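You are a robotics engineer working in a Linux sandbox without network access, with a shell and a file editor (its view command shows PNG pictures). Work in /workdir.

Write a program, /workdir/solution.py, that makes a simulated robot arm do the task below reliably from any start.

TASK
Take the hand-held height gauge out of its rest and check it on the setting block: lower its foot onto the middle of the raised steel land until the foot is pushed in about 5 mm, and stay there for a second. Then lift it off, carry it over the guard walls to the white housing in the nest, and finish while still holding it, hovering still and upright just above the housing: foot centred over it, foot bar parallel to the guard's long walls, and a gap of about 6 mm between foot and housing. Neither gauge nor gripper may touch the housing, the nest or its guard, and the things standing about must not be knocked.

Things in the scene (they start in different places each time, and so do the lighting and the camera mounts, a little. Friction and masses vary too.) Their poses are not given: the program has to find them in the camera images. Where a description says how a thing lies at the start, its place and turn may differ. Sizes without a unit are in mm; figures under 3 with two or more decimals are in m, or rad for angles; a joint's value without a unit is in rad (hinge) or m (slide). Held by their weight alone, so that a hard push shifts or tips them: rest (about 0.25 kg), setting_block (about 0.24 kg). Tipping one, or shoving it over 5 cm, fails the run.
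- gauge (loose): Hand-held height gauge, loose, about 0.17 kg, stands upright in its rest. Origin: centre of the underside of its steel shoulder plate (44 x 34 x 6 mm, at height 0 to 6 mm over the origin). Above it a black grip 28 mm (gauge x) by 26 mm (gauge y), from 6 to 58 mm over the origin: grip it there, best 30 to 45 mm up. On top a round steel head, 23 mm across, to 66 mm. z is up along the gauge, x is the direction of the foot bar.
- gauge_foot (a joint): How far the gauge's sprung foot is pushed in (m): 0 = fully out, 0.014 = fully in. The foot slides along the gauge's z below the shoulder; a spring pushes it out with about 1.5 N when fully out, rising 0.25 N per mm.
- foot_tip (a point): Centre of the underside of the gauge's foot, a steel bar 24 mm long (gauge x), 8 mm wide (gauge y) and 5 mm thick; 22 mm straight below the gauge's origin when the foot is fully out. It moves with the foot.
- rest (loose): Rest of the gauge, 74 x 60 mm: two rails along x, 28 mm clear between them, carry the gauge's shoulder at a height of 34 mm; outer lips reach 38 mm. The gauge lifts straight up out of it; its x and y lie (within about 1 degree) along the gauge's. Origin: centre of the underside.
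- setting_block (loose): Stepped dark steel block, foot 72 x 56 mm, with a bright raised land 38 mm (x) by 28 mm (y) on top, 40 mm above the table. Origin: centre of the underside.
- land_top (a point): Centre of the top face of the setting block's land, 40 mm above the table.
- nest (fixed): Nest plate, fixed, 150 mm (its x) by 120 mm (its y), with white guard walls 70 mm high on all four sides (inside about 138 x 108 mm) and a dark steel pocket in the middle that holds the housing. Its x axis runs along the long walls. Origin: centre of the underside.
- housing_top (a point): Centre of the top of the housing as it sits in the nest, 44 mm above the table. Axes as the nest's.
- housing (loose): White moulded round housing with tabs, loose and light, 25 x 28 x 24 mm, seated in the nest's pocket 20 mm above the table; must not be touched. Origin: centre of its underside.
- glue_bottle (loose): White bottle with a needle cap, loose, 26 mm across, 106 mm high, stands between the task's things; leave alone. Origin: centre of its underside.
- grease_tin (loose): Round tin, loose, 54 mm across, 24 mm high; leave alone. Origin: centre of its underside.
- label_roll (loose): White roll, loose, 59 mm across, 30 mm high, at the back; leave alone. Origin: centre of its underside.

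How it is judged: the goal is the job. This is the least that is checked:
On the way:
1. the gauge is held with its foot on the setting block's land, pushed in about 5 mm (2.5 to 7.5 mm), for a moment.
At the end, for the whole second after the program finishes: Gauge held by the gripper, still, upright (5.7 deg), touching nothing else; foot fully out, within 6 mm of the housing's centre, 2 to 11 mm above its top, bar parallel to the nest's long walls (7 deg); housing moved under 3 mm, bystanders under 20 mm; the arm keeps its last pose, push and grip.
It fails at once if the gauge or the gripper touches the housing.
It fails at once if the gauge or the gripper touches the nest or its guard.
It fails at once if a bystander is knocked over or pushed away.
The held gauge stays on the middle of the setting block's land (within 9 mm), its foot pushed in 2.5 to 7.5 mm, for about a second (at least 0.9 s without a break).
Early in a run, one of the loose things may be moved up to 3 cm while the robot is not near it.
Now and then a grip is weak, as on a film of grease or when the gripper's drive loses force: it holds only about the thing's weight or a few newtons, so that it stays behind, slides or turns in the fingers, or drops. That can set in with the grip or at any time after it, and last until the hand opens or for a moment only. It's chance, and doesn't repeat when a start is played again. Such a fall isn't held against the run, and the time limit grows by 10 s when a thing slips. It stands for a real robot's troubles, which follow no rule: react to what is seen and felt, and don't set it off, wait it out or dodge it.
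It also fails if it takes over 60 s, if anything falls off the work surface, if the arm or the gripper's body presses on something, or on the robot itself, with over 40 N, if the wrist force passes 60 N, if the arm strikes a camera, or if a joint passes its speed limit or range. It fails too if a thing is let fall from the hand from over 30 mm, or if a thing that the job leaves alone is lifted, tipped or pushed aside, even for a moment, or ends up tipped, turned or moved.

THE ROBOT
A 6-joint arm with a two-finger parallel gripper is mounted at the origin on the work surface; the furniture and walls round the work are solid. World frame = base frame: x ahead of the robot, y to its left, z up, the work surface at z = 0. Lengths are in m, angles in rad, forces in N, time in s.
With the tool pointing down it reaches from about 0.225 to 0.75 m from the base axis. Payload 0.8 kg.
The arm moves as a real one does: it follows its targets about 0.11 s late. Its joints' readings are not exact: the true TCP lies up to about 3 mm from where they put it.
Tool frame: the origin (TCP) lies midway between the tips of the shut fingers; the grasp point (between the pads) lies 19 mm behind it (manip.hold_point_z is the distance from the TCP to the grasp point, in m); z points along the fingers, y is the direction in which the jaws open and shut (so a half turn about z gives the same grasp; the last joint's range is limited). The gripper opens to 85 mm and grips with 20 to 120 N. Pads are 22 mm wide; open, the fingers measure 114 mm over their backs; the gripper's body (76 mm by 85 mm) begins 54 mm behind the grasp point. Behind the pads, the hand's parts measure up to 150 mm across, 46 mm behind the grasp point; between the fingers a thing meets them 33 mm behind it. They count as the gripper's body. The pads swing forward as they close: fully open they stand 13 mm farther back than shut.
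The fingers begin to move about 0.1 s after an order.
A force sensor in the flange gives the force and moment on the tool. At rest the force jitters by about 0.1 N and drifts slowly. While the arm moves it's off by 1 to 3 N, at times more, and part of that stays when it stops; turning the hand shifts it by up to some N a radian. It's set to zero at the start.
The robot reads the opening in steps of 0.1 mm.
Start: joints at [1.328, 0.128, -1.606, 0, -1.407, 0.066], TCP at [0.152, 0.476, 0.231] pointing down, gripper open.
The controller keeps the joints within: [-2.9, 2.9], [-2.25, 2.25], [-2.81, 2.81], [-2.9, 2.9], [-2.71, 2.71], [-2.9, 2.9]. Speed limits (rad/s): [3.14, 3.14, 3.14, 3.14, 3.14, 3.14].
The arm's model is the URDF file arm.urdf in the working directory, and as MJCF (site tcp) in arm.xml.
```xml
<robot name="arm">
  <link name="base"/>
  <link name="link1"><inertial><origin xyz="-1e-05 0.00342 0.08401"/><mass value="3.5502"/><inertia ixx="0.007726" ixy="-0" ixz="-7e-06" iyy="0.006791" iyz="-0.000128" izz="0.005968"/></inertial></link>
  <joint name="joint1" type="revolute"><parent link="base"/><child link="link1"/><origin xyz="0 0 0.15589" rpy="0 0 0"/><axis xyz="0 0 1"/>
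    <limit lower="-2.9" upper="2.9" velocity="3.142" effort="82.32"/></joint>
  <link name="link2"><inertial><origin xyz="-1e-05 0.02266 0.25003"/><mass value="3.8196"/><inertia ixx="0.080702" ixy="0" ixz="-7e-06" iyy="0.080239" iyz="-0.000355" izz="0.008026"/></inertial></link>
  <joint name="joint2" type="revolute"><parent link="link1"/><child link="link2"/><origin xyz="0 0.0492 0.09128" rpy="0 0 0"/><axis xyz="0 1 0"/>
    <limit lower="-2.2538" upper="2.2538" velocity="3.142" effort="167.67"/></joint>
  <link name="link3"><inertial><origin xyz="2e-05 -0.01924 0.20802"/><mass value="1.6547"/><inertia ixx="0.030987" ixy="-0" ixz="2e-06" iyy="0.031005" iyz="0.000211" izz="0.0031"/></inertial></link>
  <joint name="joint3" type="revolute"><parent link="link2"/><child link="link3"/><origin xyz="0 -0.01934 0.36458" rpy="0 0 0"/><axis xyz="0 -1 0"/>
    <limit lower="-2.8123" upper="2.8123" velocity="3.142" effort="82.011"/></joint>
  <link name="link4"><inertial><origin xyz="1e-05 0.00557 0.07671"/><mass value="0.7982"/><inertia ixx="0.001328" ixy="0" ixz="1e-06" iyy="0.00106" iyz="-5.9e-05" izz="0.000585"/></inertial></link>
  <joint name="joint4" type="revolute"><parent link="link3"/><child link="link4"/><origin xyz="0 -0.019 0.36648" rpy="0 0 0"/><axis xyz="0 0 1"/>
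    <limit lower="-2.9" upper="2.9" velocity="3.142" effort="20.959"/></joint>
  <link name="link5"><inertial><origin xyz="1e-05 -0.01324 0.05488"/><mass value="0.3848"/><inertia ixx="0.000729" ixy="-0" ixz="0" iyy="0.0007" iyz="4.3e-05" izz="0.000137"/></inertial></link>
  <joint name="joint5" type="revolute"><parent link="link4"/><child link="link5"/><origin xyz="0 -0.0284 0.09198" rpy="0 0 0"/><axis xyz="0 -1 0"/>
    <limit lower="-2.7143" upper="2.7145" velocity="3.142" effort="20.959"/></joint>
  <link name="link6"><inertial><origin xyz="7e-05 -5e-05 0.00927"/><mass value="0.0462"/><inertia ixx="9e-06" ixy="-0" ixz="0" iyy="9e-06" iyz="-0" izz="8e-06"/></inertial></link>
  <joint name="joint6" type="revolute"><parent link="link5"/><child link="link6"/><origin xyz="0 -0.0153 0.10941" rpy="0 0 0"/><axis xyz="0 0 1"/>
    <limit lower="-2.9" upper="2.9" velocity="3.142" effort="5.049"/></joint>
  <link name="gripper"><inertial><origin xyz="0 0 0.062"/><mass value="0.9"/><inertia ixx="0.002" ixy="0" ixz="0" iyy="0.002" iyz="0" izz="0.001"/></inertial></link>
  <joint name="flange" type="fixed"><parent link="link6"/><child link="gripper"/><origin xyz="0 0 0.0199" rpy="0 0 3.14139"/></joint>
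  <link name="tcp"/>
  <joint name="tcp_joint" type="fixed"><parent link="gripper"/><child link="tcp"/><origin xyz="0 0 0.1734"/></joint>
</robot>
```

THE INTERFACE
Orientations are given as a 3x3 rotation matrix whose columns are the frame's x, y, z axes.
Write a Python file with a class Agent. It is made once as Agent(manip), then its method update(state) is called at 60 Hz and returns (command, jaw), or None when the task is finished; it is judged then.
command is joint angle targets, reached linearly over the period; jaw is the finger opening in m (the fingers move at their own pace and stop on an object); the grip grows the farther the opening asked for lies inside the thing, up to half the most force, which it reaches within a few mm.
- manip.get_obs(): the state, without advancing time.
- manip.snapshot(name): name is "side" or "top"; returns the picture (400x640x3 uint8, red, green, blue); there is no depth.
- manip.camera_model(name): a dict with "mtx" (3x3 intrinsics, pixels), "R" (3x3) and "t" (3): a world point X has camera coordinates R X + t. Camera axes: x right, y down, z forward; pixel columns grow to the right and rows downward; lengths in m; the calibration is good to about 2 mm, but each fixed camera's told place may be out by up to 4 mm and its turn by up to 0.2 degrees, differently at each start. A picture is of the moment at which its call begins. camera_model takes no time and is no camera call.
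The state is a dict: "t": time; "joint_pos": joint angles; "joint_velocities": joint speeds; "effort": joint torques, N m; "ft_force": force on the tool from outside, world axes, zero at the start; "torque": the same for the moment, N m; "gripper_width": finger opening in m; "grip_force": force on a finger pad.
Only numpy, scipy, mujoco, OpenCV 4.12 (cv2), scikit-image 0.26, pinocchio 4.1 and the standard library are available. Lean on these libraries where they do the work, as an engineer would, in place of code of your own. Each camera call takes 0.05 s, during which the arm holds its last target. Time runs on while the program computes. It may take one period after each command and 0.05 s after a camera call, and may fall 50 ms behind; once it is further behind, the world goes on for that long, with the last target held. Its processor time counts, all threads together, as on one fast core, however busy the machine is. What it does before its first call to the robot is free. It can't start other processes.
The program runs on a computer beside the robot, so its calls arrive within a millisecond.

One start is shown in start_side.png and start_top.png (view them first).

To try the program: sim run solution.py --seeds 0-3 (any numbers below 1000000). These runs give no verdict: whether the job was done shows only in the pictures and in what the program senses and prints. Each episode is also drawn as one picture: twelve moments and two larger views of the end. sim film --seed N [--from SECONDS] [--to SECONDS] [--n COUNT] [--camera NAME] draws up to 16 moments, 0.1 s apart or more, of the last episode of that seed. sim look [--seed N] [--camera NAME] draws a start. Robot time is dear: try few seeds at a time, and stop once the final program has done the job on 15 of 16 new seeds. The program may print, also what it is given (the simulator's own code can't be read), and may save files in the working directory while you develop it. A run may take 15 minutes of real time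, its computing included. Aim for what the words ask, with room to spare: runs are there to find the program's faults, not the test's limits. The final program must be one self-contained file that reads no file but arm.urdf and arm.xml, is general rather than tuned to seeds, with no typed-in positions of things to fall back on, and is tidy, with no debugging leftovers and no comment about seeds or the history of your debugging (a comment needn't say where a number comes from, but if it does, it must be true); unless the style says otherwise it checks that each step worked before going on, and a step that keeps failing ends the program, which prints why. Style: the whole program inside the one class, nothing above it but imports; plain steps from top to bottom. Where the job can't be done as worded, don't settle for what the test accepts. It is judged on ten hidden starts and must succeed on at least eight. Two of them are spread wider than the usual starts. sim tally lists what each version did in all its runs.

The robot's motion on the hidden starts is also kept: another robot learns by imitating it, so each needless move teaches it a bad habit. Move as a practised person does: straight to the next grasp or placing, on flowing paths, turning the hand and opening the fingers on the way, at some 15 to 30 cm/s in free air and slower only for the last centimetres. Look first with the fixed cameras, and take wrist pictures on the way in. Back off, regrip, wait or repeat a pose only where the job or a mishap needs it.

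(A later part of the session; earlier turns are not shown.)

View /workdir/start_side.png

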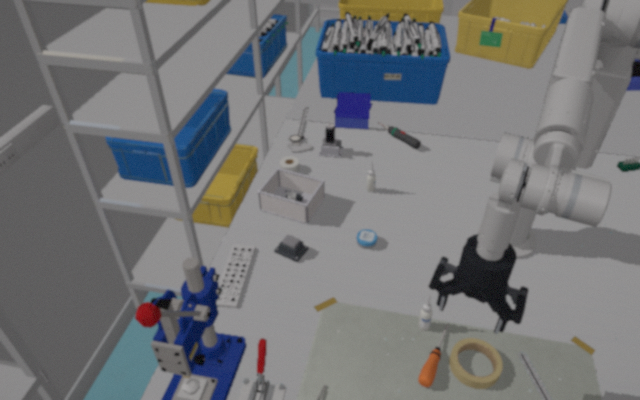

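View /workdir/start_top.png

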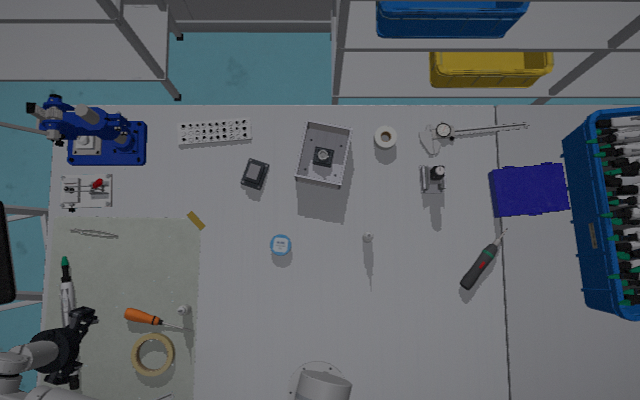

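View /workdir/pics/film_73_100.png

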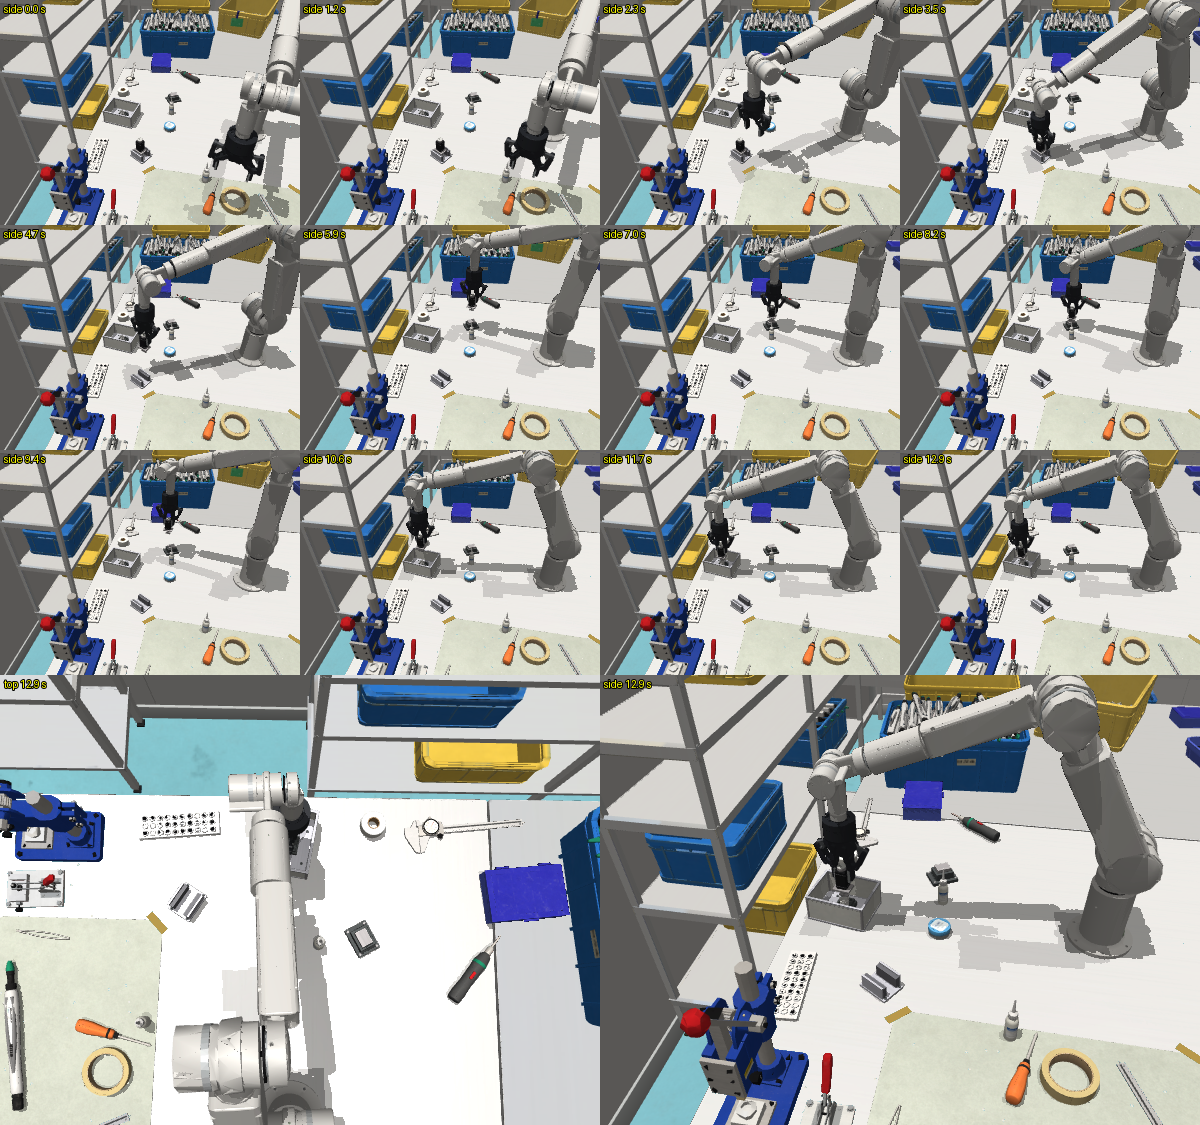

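```bash
cd /workdir && python - <<'EOF'
import pickle,glob,os,numpy as np
np.set_printoptions(suppress=True,precision=1,linewidth=200)
fs=sorted(glob.glob('data/r_*'),key=os.path.getmtime)[-11:]
for f in fs:
    r=pickle.load(open(f,'rb')); L=r['log']; F=np.array([l['ft_force'] for l in L]); t=np.array([l['t'] for l in L]); n=np.linalg.norm(F,axis=1); i=n.argmax()
    th=t[[l['holding'] for l in L].index(True)]
    print(f, 'peak',n[i].round(1),F[i],'t',t[i].round(2),'hold from',th.round(2),'z',(L[i]['hand'][2]*1e3).round(), 'w',L[i]['gripper_width'])
r=pickle.load(open('data/r_6526_truth.pkl','rb'))
for l in r['log']:
    if 3.4<l['t']<5.4 and round(l['t']*60)%3==0: print(round(l['t'],2),l['hand'][:3]*1e3,np.array(l['ft_force']),round(l['gripper_width']*1e3,1),round(l['grip_force'],1))
EOF
```

```text
data/r_3261_c.pkl peak 10.3 [ 0.6 -1.7 10.1] t 3.43 hold from 3.45 z 75.0 w 0.027456
data/r_22561_c.pkl peak 15.9 [-3.   1.6 15.5] t 4.82 hold from 4.83 z 75.0 w 0.027456
data/r_14310_c.pkl peak 11.5 [ 0.   2.1 11.3] t 4.4 hold from 4.42 z 75.0 w 0.027456
data/r_11653_c.pkl peak 13.3 [-4.8  0.3 12.4] t 4.08 hold from 4.1 z 75.0 w 0.027456
data/r_14775_c.pkl peak 13.9 [ 3.4  1.7 13.4] t 4.75 hold from 4.77 z 75.0 w 0.027456
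data/r_10999_c.pkl peak 11.7 [-3.3  0.2 11.2] t 4.82 hold from 4.83 z 75.0 w 0.027456
data/r_27775_c.pkl peak 10.7 [ 0.7  1.1 10.6] t 4.11 hold from 4.12 z 75.0 w 0.027456
data/r_1740_c.pkl peak 14.2 [-4.3 -0.3 13.6] t 4.42 hold from 4.44 z 75.0 w 0.027456
data/r_6526_truth.pkl peak 17.1 [-5.1 -0.8 16.4] t 4.8 hold from 4.82 z 75.0 w 0.027456
data/r_27424_truth.pkl peak 14.7 [-5.2  2.4 13.5] t 4.83 hold from 4.85 z 75.0 w 0.027456
data/r_5408_truth.pkl peak 14.1 [-4.4 -2.1 13.2] t 3.62 hold from 3.63 z 75.0 w 0.027456
3.45 [ 401.7 -193.7  197.9] [-2.3 -0.8  1.7] 57.9 0.0
3.5 [ 406.5 -206.4  196.9] [-0.6 -3.1 -0.6] 57.9 0.0
3.6 [ 414.3 -227.4  194.8] [ 0.4 -1.7 -0.8] 57.9 0.0
3.65 [ 416.2 -233.2  193.9] [-0.2 -2.3  0.6] 57.9 0.0
3.7 [ 418.1 -238.5  192.5] [-0.6 -1.8  1.1] 57.9 0.0
3.75 [ 420.2 -243.3  189.7] [-1.7 -2.4  0.7] 57.9 0.0
3.8 [ 422.  -246.7  184.5] [-1.5 -2.3  1.5] 57.9 0.0
3.85 [ 423.3 -248.7  177.1] [-0.1 -3.   1.7] 57.9 0.0
3.9 [ 423.8 -249.4  167.4] [-0.4 -2.1  2.3] 57.9 0.0
3.95 [ 423.8 -249.5  155.8] [-1.4 -1.9  0.9] 57.9 0.0
4.0 [ 423.6 -249.4  143.5] [-0.8 -2.5 -0.5] 57.9 0.0
4.05 [ 423.3 -249.2  131.4] [-1.4 -1.2  1.2] 57.9 0.0
4.1 [ 423.  -249.1  120.4] [ 0.8 -0.3  1.4] 57.9 0.0
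4.15 [ 422.8 -249.   110.7] [ 2.2 -0.6  0.8] 57.9 0.0
4.2 [ 422.8 -249.   102.3] [-0.2 -2.4  1.1] 57.9 0.0
4.25 [ 422.9 -249.    94.7] [-1.  -1.8  1.1] 57.9 0.0
4.3 [ 422.8 -249.    88.1] [-1.1 -1.6  0. ] 57.9 0.0
4.35 [ 422.8 -249.    82.7] [-0.7 -1.4  0.8] 57.9 0.0
4.4 [ 422.7 -248.9   78.7] [-0.8 -1.7  0.6] 57.9 0.0
4.45 [ 422.7 -248.9   76.2] [-0.9 -1.5  0.8] 57.9 0.0
4.5 [ 422.8 -249.    75. ] [-1.2 -1.   0.3] 57.9 0.0
4.6 [ 423.1 -249.1   74.6] [-0.4 -1.4  0.8] 56.6 0.0
4.65 [ 423.1 -249.1   74.6] [-0.7 -1.9  0.7] 49.8 0.0
4.7 [ 423.2 -249.1   74.6] [-0.1 -1.6  0.7] 42.4 0.0
4.75 [ 423.2 -249.2   74.6] [-0.3 -1.8  0.9] 34.7 0.0
4.8 [ 423.3 -249.2   74.7] [-5.1 -0.8 16.4] 27.5 39.3
4.9 [ 423.4 -249.3   74.7] [-0.4 -0.8  7.3] 27.3 59.9
4.95 [ 423.4 -249.3   74.7] [-0.6 -0.6  7.3] 27.3 59.9
5.0 [ 423.4 -249.3   74.7] [-0.4 -0.9  5.9] 27.3 59.9
5.05 [ 423.  -249.1   74.9] [-1.2 -1.6 -2.3] 27.3 59.1
5.1 [ 421.9 -248.6   76.4] [-0.9 -1.8 -2.7] 27.3 59.1
5.15 [ 420.9 -248.1   80.5] [-1.2 -2.8 -2.8] 27.3 59.1
5.2 [ 420.8 -248.1   87.8] [-2.7 -0.9 -2.2] 27.3 59.1
5.25 [ 421.2 -248.2   97.8] [-1.  -0.9 -3.6] 27.3 59.1
5.3 [ 421.5 -248.4  109.9] [-0.6 -2.  -2.6] 27.3 59.1
5.35 [ 421.8 -248.5  123.3] [-0.9 -2.2 -2.6] 27.3 59.1
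```

```bash
cd /workdir && sim run solution.py --seeds 104-109 | grep -v printed
```

```text
seed 104: ran (26.22 s, 0.28 s of it while the program computed)
  peaks (forces smoothed over 0.04 s; joint_speed as a share of its limit): {'wrist_N': 4.92, 'joint_speed': 0.3}
    Mishap: the grip went weak
    Mishap: the grip went weak
    Done: the foot is seen 0.1 mm from the housing's centre
seed 105: ran (14.1 s, 0.48 s of it while the program computed)
  peaks (forces smoothed over 0.04 s; joint_speed as a share of its limit): {'wrist_N': 5.29, 'joint_speed': 0.3}
    Done: the foot is seen 0.2 mm from the housing's centre
seed 106: ran (13.01 s, 0.39 s of it while the program computed)
  peaks (forces smoothed over 0.04 s; joint_speed as a share of its limit): {'wrist_N': 5.85, 'joint_speed': 0.3}
    Done: the foot is seen 0.3 mm from the housing's centre
seed 107: ran (11.95 s, 0.5 s of it while the program computed)
  peaks (forces smoothed over 0.04 s; joint_speed as a share of its limit): {'wrist_N': 6.6, 'joint_speed': 0.21}
    Done: the foot is seen 0.6 mm from the housing's centre
seed 108: ran (12.14 s, 0.26 s of it while the program computed)
  peaks (forces smoothed over 0.04 s; joint_speed as a share of its limit): {'wrist_N': 5.16, 'joint_speed': 0.35}
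    Done: the foot is seen 0.1 mm from the housing's centre
seed 109: ran (12.82 s, 0.23 s of it while the program computed)
  peaks (forces smoothed over 0.04 s; joint_speed as a share of its limit): {'wrist_N': 6.28, 'joint_speed': 0.26}
    Done: the foot is seen 0.3 mm from the housing's centre
seed 104 drawn, picture: /workdir/pics/film_79_104.png
seed 105 drawn, picture: /workdir/pics/film_79_105.png
seed 106 drawn, picture: /workdir/pics/film_79_106.png
seed 107 drawn, picture: /workdir/pics/film_79_107.png
seed 108 drawn, picture: /workdir/pics/film_79_108.png
seed 109 drawn, picture: /workdir/pics/film_79_109.png
6 run
```

View /workdir/pics/film_79_104.png

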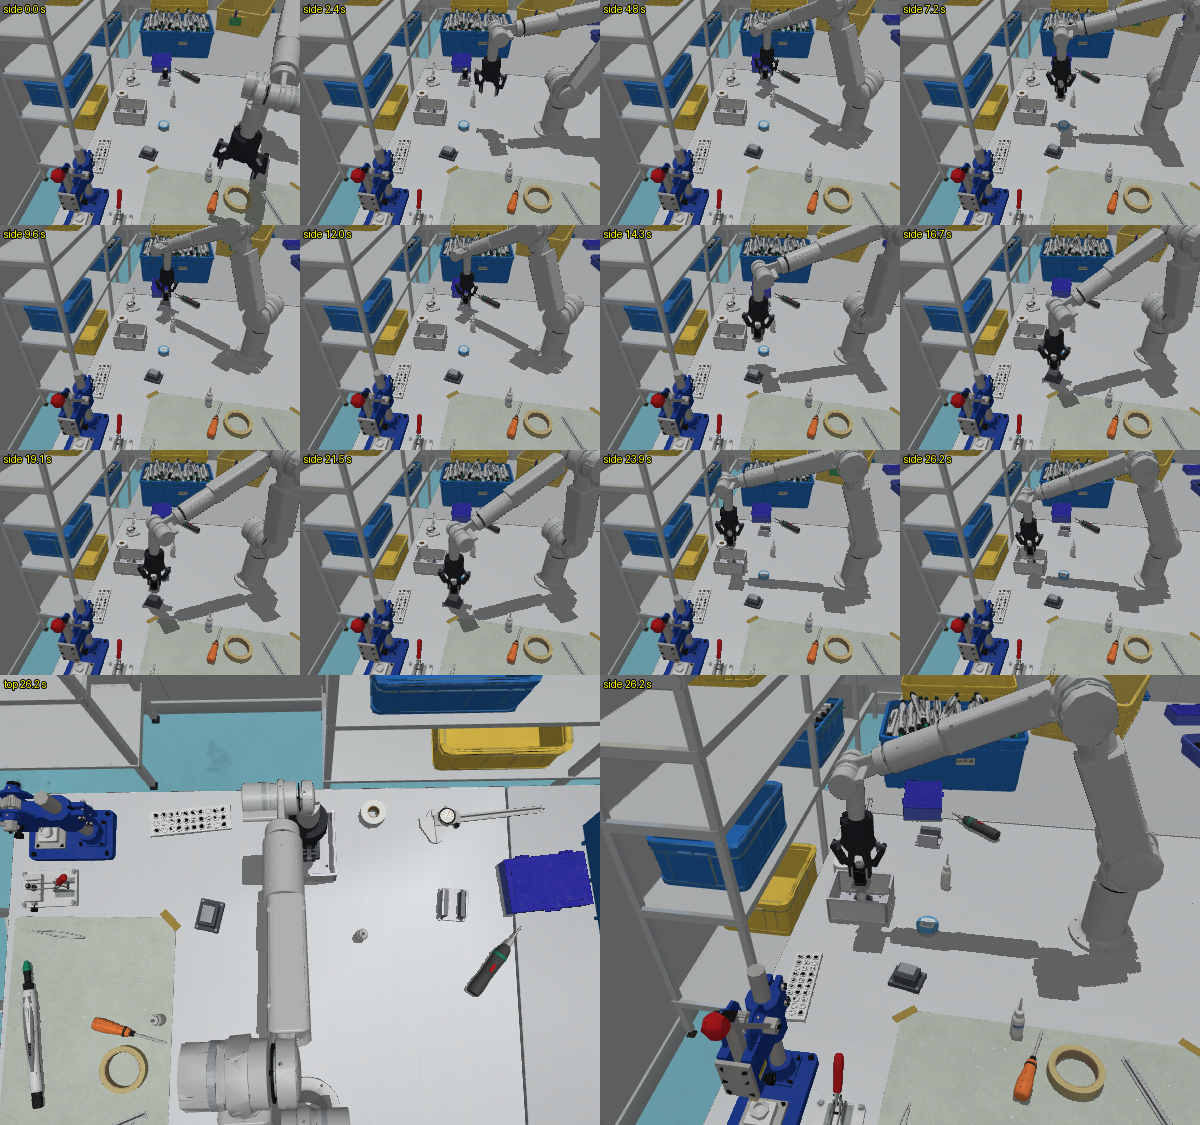

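```bash
cd /workdir && sim run solution.py --seeds 110-115 | grep -v printed; python - <<'EOF'
import cv2,glob,numpy as np
T=[]
for s in range(100,116):
    f=sorted(glob.glob(f'/workdir/pics/film_*_{s}.png'))[-1]; im=cv2.imread(f)
    c=cv2.resize(im[775:1015,770:1010],(375,375),interpolation=cv2.INTER_CUBIC); cv2.putText(c,str(s),(5,20),0,.7,(0,0,255),2); T.append(c)
cv2.imwrite('/workdir/m0.png',np.vstack([np.hstack(T[i:i+4]) for i in range(0,16,4)]))
EOF
```

View /workdir/m0.png

```text
seed 110: ran (13.0 s, 0.55 s of it while the program computed)
  peaks (forces smoothed over 0.04 s; joint_speed as a share of its limit): {'wrist_N': 5.21, 'joint_speed': 0.24}
    Done: the foot is seen 0.2 mm from the housing's centre
seed 111: ran (13.59 s, 0.46 s of it while the program computed)
  peaks (forces smoothed over 0.04 s; joint_speed as a share of its limit): {'wrist_N': 6.54, 'joint_speed': 0.35}
    Done: the foot is seen 0.1 mm from the housing's centre
seed 112: ran (14.61 s, 0.42 s of it while the program computed)
  peaks (forces smoothed over 0.04 s; joint_speed as a share of its limit): {'wrist_N': 4.22, 'joint_speed': 0.28}
    Done: the foot is seen 0.2 mm from the housing's centre
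seed 113: ran (13.34 s, 0.42 s of it while the program computed)
  peaks (forces smoothed over 0.04 s; joint_speed as a share of its limit): {'wrist_N': 6.3, 'joint_speed': 0.23}
    Done: the foot is seen 0.1 mm from the housing's centre
seed 114: ran (13.97 s, 0.33 s of it while the program computed)
  peaks (forces smoothed over 0.04 s; joint_speed as a share of its limit): {'wrist_N': 5.56, 'joint_speed': 0.3}
    Done: the foot is seen 0.1 mm from the housing's centre
seed 115: ran (14.07 s, 0.39 s of it while the program computed)
  peaks (forces smoothed over 0.04 s; joint_speed as a share of its limit): {'wrist_N': 5.68, 'joint_speed': 0.33}
    Done: the foot is seen 0.4 mm from the housing's centre
seed 110 drawn, picture: /workdir/pics/film_85_110.png
seed 111 drawn, picture: /workdir/pics/film_85_111.png
seed 112 drawn, picture: /workdir/pics/film_85_112.png
seed 113 drawn, picture: /workdir/pics/film_85_113.png
seed 114 drawn, picture: /workdir/pics/film_85_114.png
seed 115 drawn, picture: /workdir/pics/film_85_115.png
6 run
```

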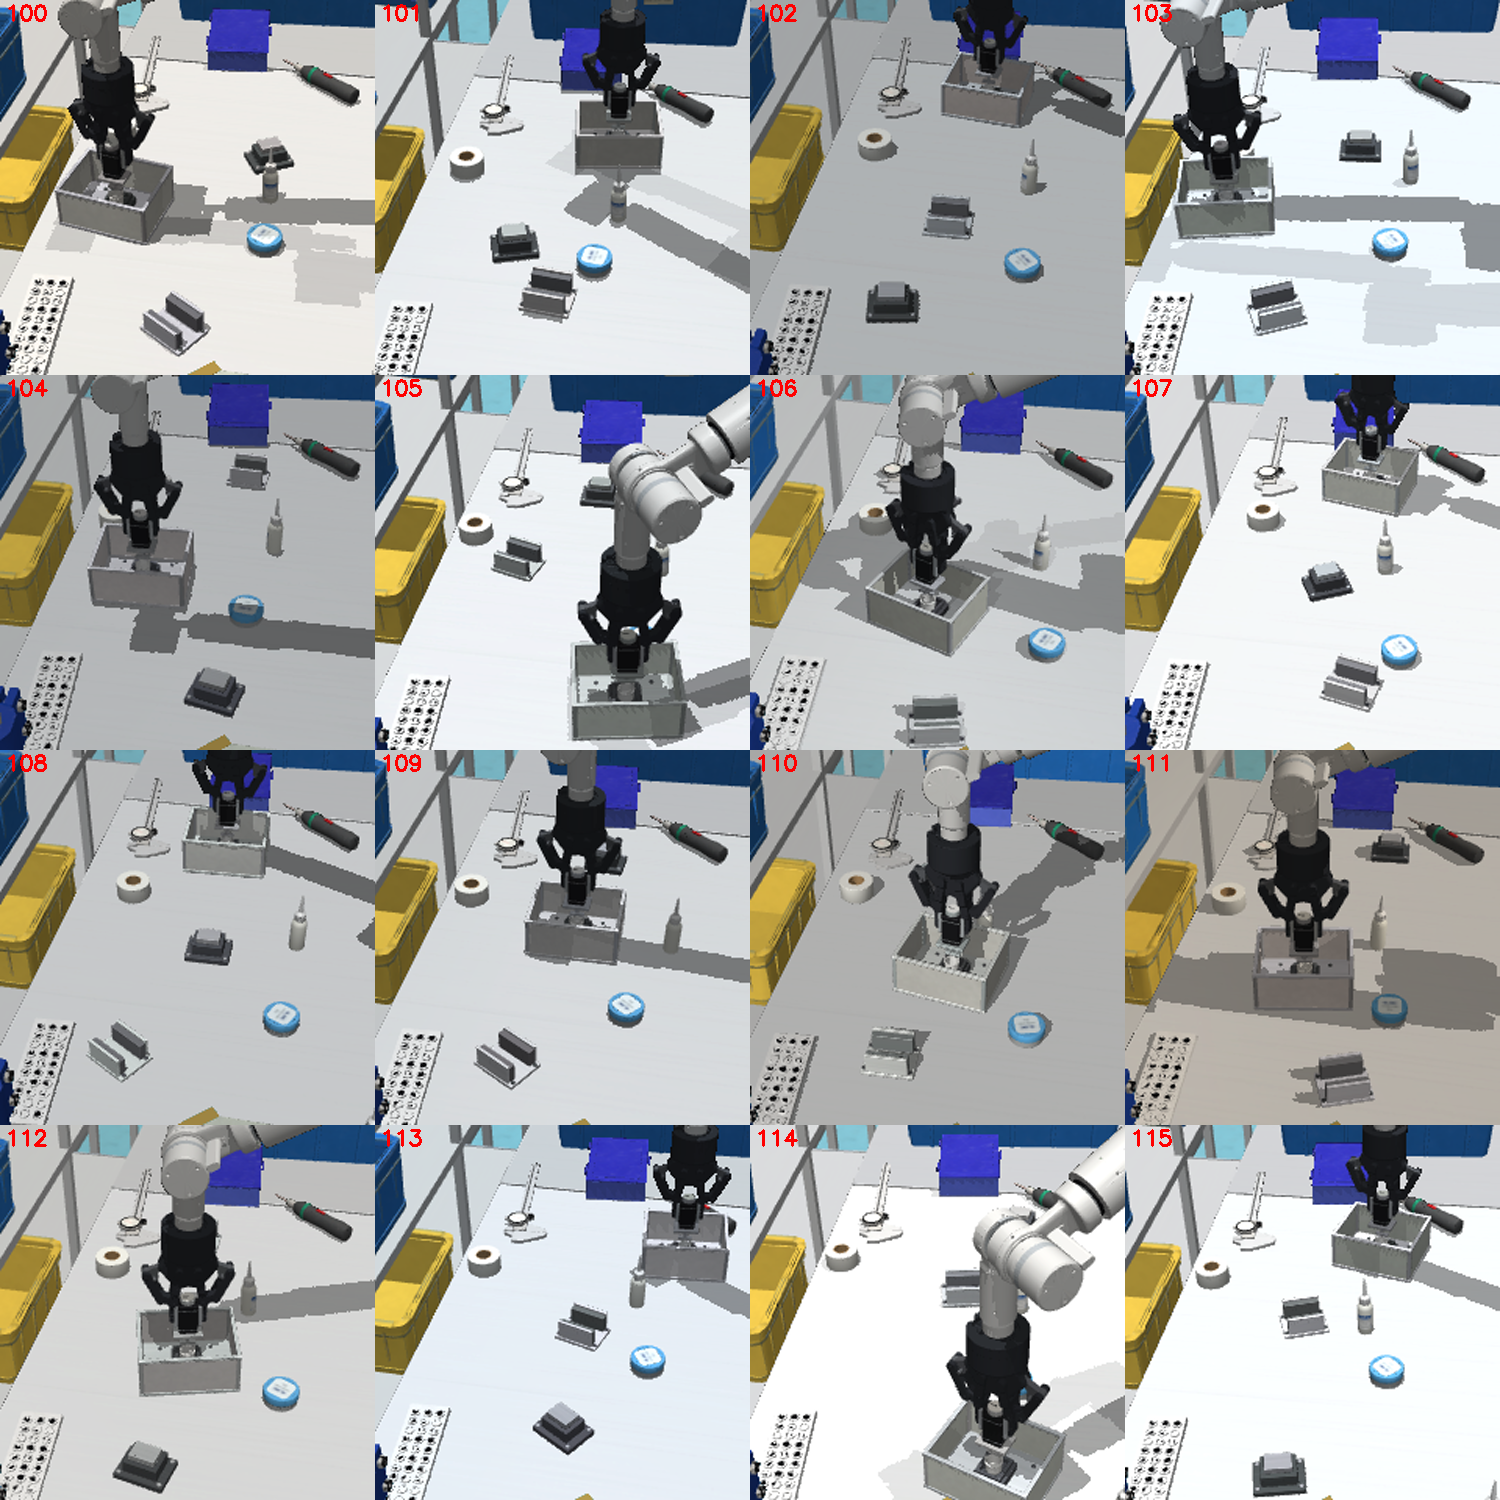

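```bash
cd /workdir && sim tally | tail -40; sed -n 1,12p solution.py; grep -n -i -e seed -e debug -e 'note' -e 'open(' -e 'print(' solution.py; grep -n '^[^ ]' solution.py; python - <<'EOF'
import cv2,glob,numpy as np
T=[]
for s in (105,110,114):
    f=sorted(glob.glob(f'/workdir/pics/film_*_{s}.png'))[-1]; im=cv2.imread(f)
    a=im[675:1125,0:600]; b=cv2.resize(im[450:675,0:300],(600,450),interpolation=cv2.INTER_CUBIC); c=cv2.resize(im[0:225,0:300],(600,450),interpolation=cv2.INTER_CUBIC); T.append(np.hstack([c,b,a]))
cv2.imwrite('/workdir/m0.png',np.vstack(T))
EOF
```

View /workdir/m0.png

```text
versions 1-4: 15 runs
version 5, proto.py: 6 runs, on seeds 4-9; peak wrist force 7 N, highest fall 0 mm, largest shift of a thing to be left alone 0 mm
version 6, dev.py: 4 runs, on seeds 10-13; peak wrist force 4 N, highest fall 3 mm, largest shift of a thing to be left alone 0 mm
version 7, dev.py: 8 runs, on seeds 14-21; peak wrist force 7 N, highest fall 0 mm, largest shift of a thing to be left alone 0 mm
version 8, dev.py: 4 runs, on seeds 22-25; peak wrist force 5 N, highest fall 113 mm, largest shift of a thing to be left alone 158 mm
version 9, dev.py: 4 runs, on seeds 26-29; peak wrist force 4 N, highest fall 0 mm, largest shift of a thing to be left alone 0 mm
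version 10, dev.py: 4 runs, on seeds 22-25; peak wrist force 55 N, highest fall 117 mm, largest shift of a thing to be left alone 170 mm
version 11, dev.py: 6 runs, on seeds 30-35; peak wrist force 23 N, highest fall 117 mm, largest shift of a thing to be left alone 57 mm
version 12, dev.py: 4 runs, on seeds 36-39; peak wrist force 5 N, highest fall 3 mm, largest shift of a thing to be left alone 0 mm
version 13, dev.py: 2 runs, on seeds 40-41; peak wrist force 5 N, highest fall 2 mm, largest shift of a thing to be left alone 0 mm
version 14, dev.py: 8 runs, on seeds 42-49; peak wrist force 4 N, highest fall 0 mm, largest shift of a thing to be left alone 0 mm
version 15, dev.py: 4 runs, on seeds 50-53; peak wrist force 6 N, highest fall 0 mm, largest shift of a thing to be left alone 0 mm
version 16, solution.py as it stands: 16 runs, on seeds 100-115; peak wrist force 7 N, highest fall 1 mm, largest shift of a thing to be left alone 0 mm
import time

import cv2
import mujoco
import numpy as np
from scipy.spatial.transform import Rotation
from skimage.feature import peak_local_max


class Agent:
    """Checks the height gauge on the setting block, then hovers it over the housing.

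70:            print(f"Stopped: {why}")
90:                print(f"Mishap: {why}")
163:                print(f"Done: the foot is seen {1000 * off:.1f} mm from the housing's centre")
1:import time
3:import cv2
4:import mujoco
5:import numpy as np
6:from scipy.spatial.transform import Rotation
7:from skimage.feature import peak_local_max
10:class Agent:
```

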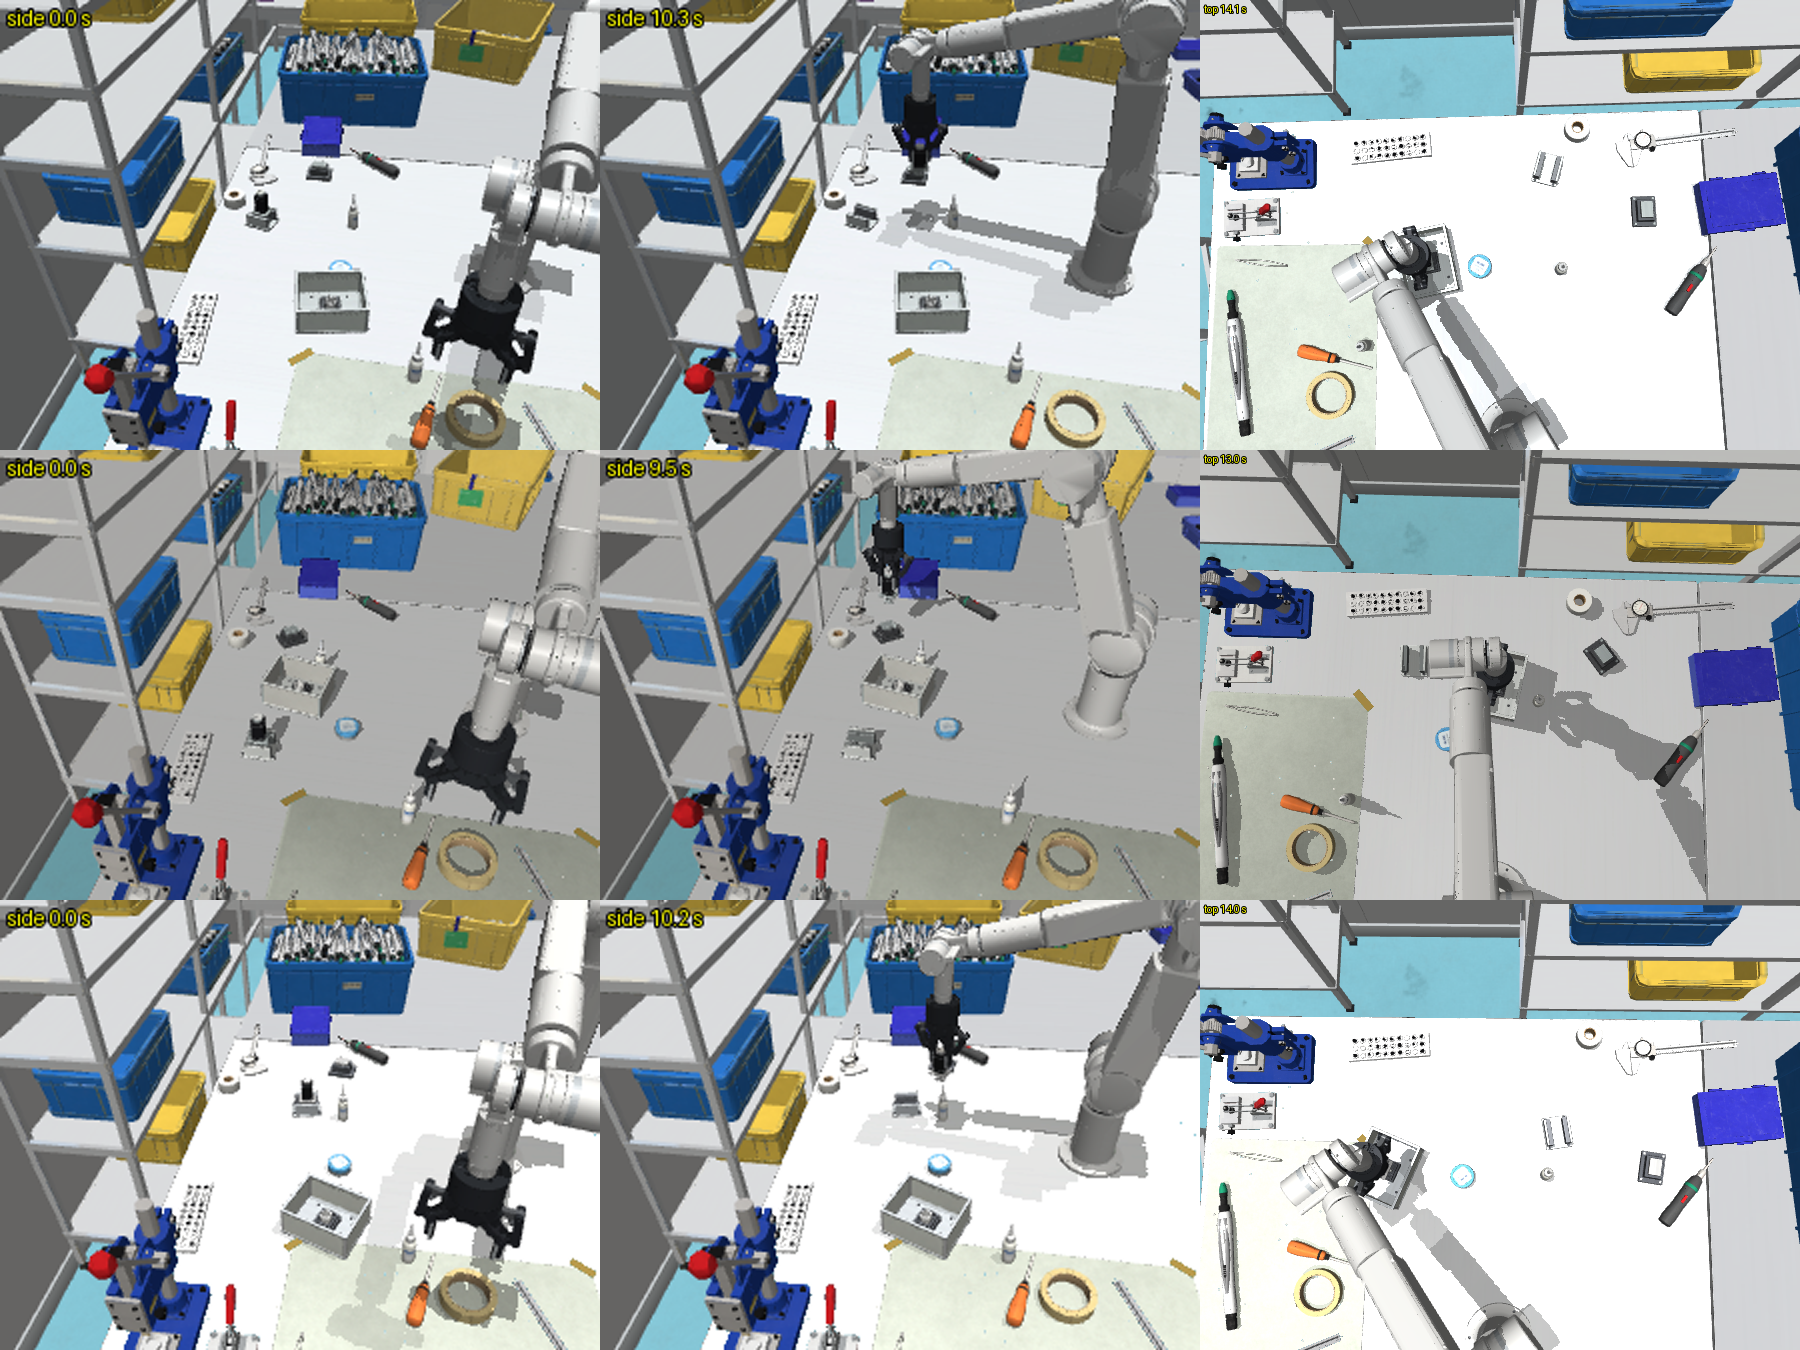

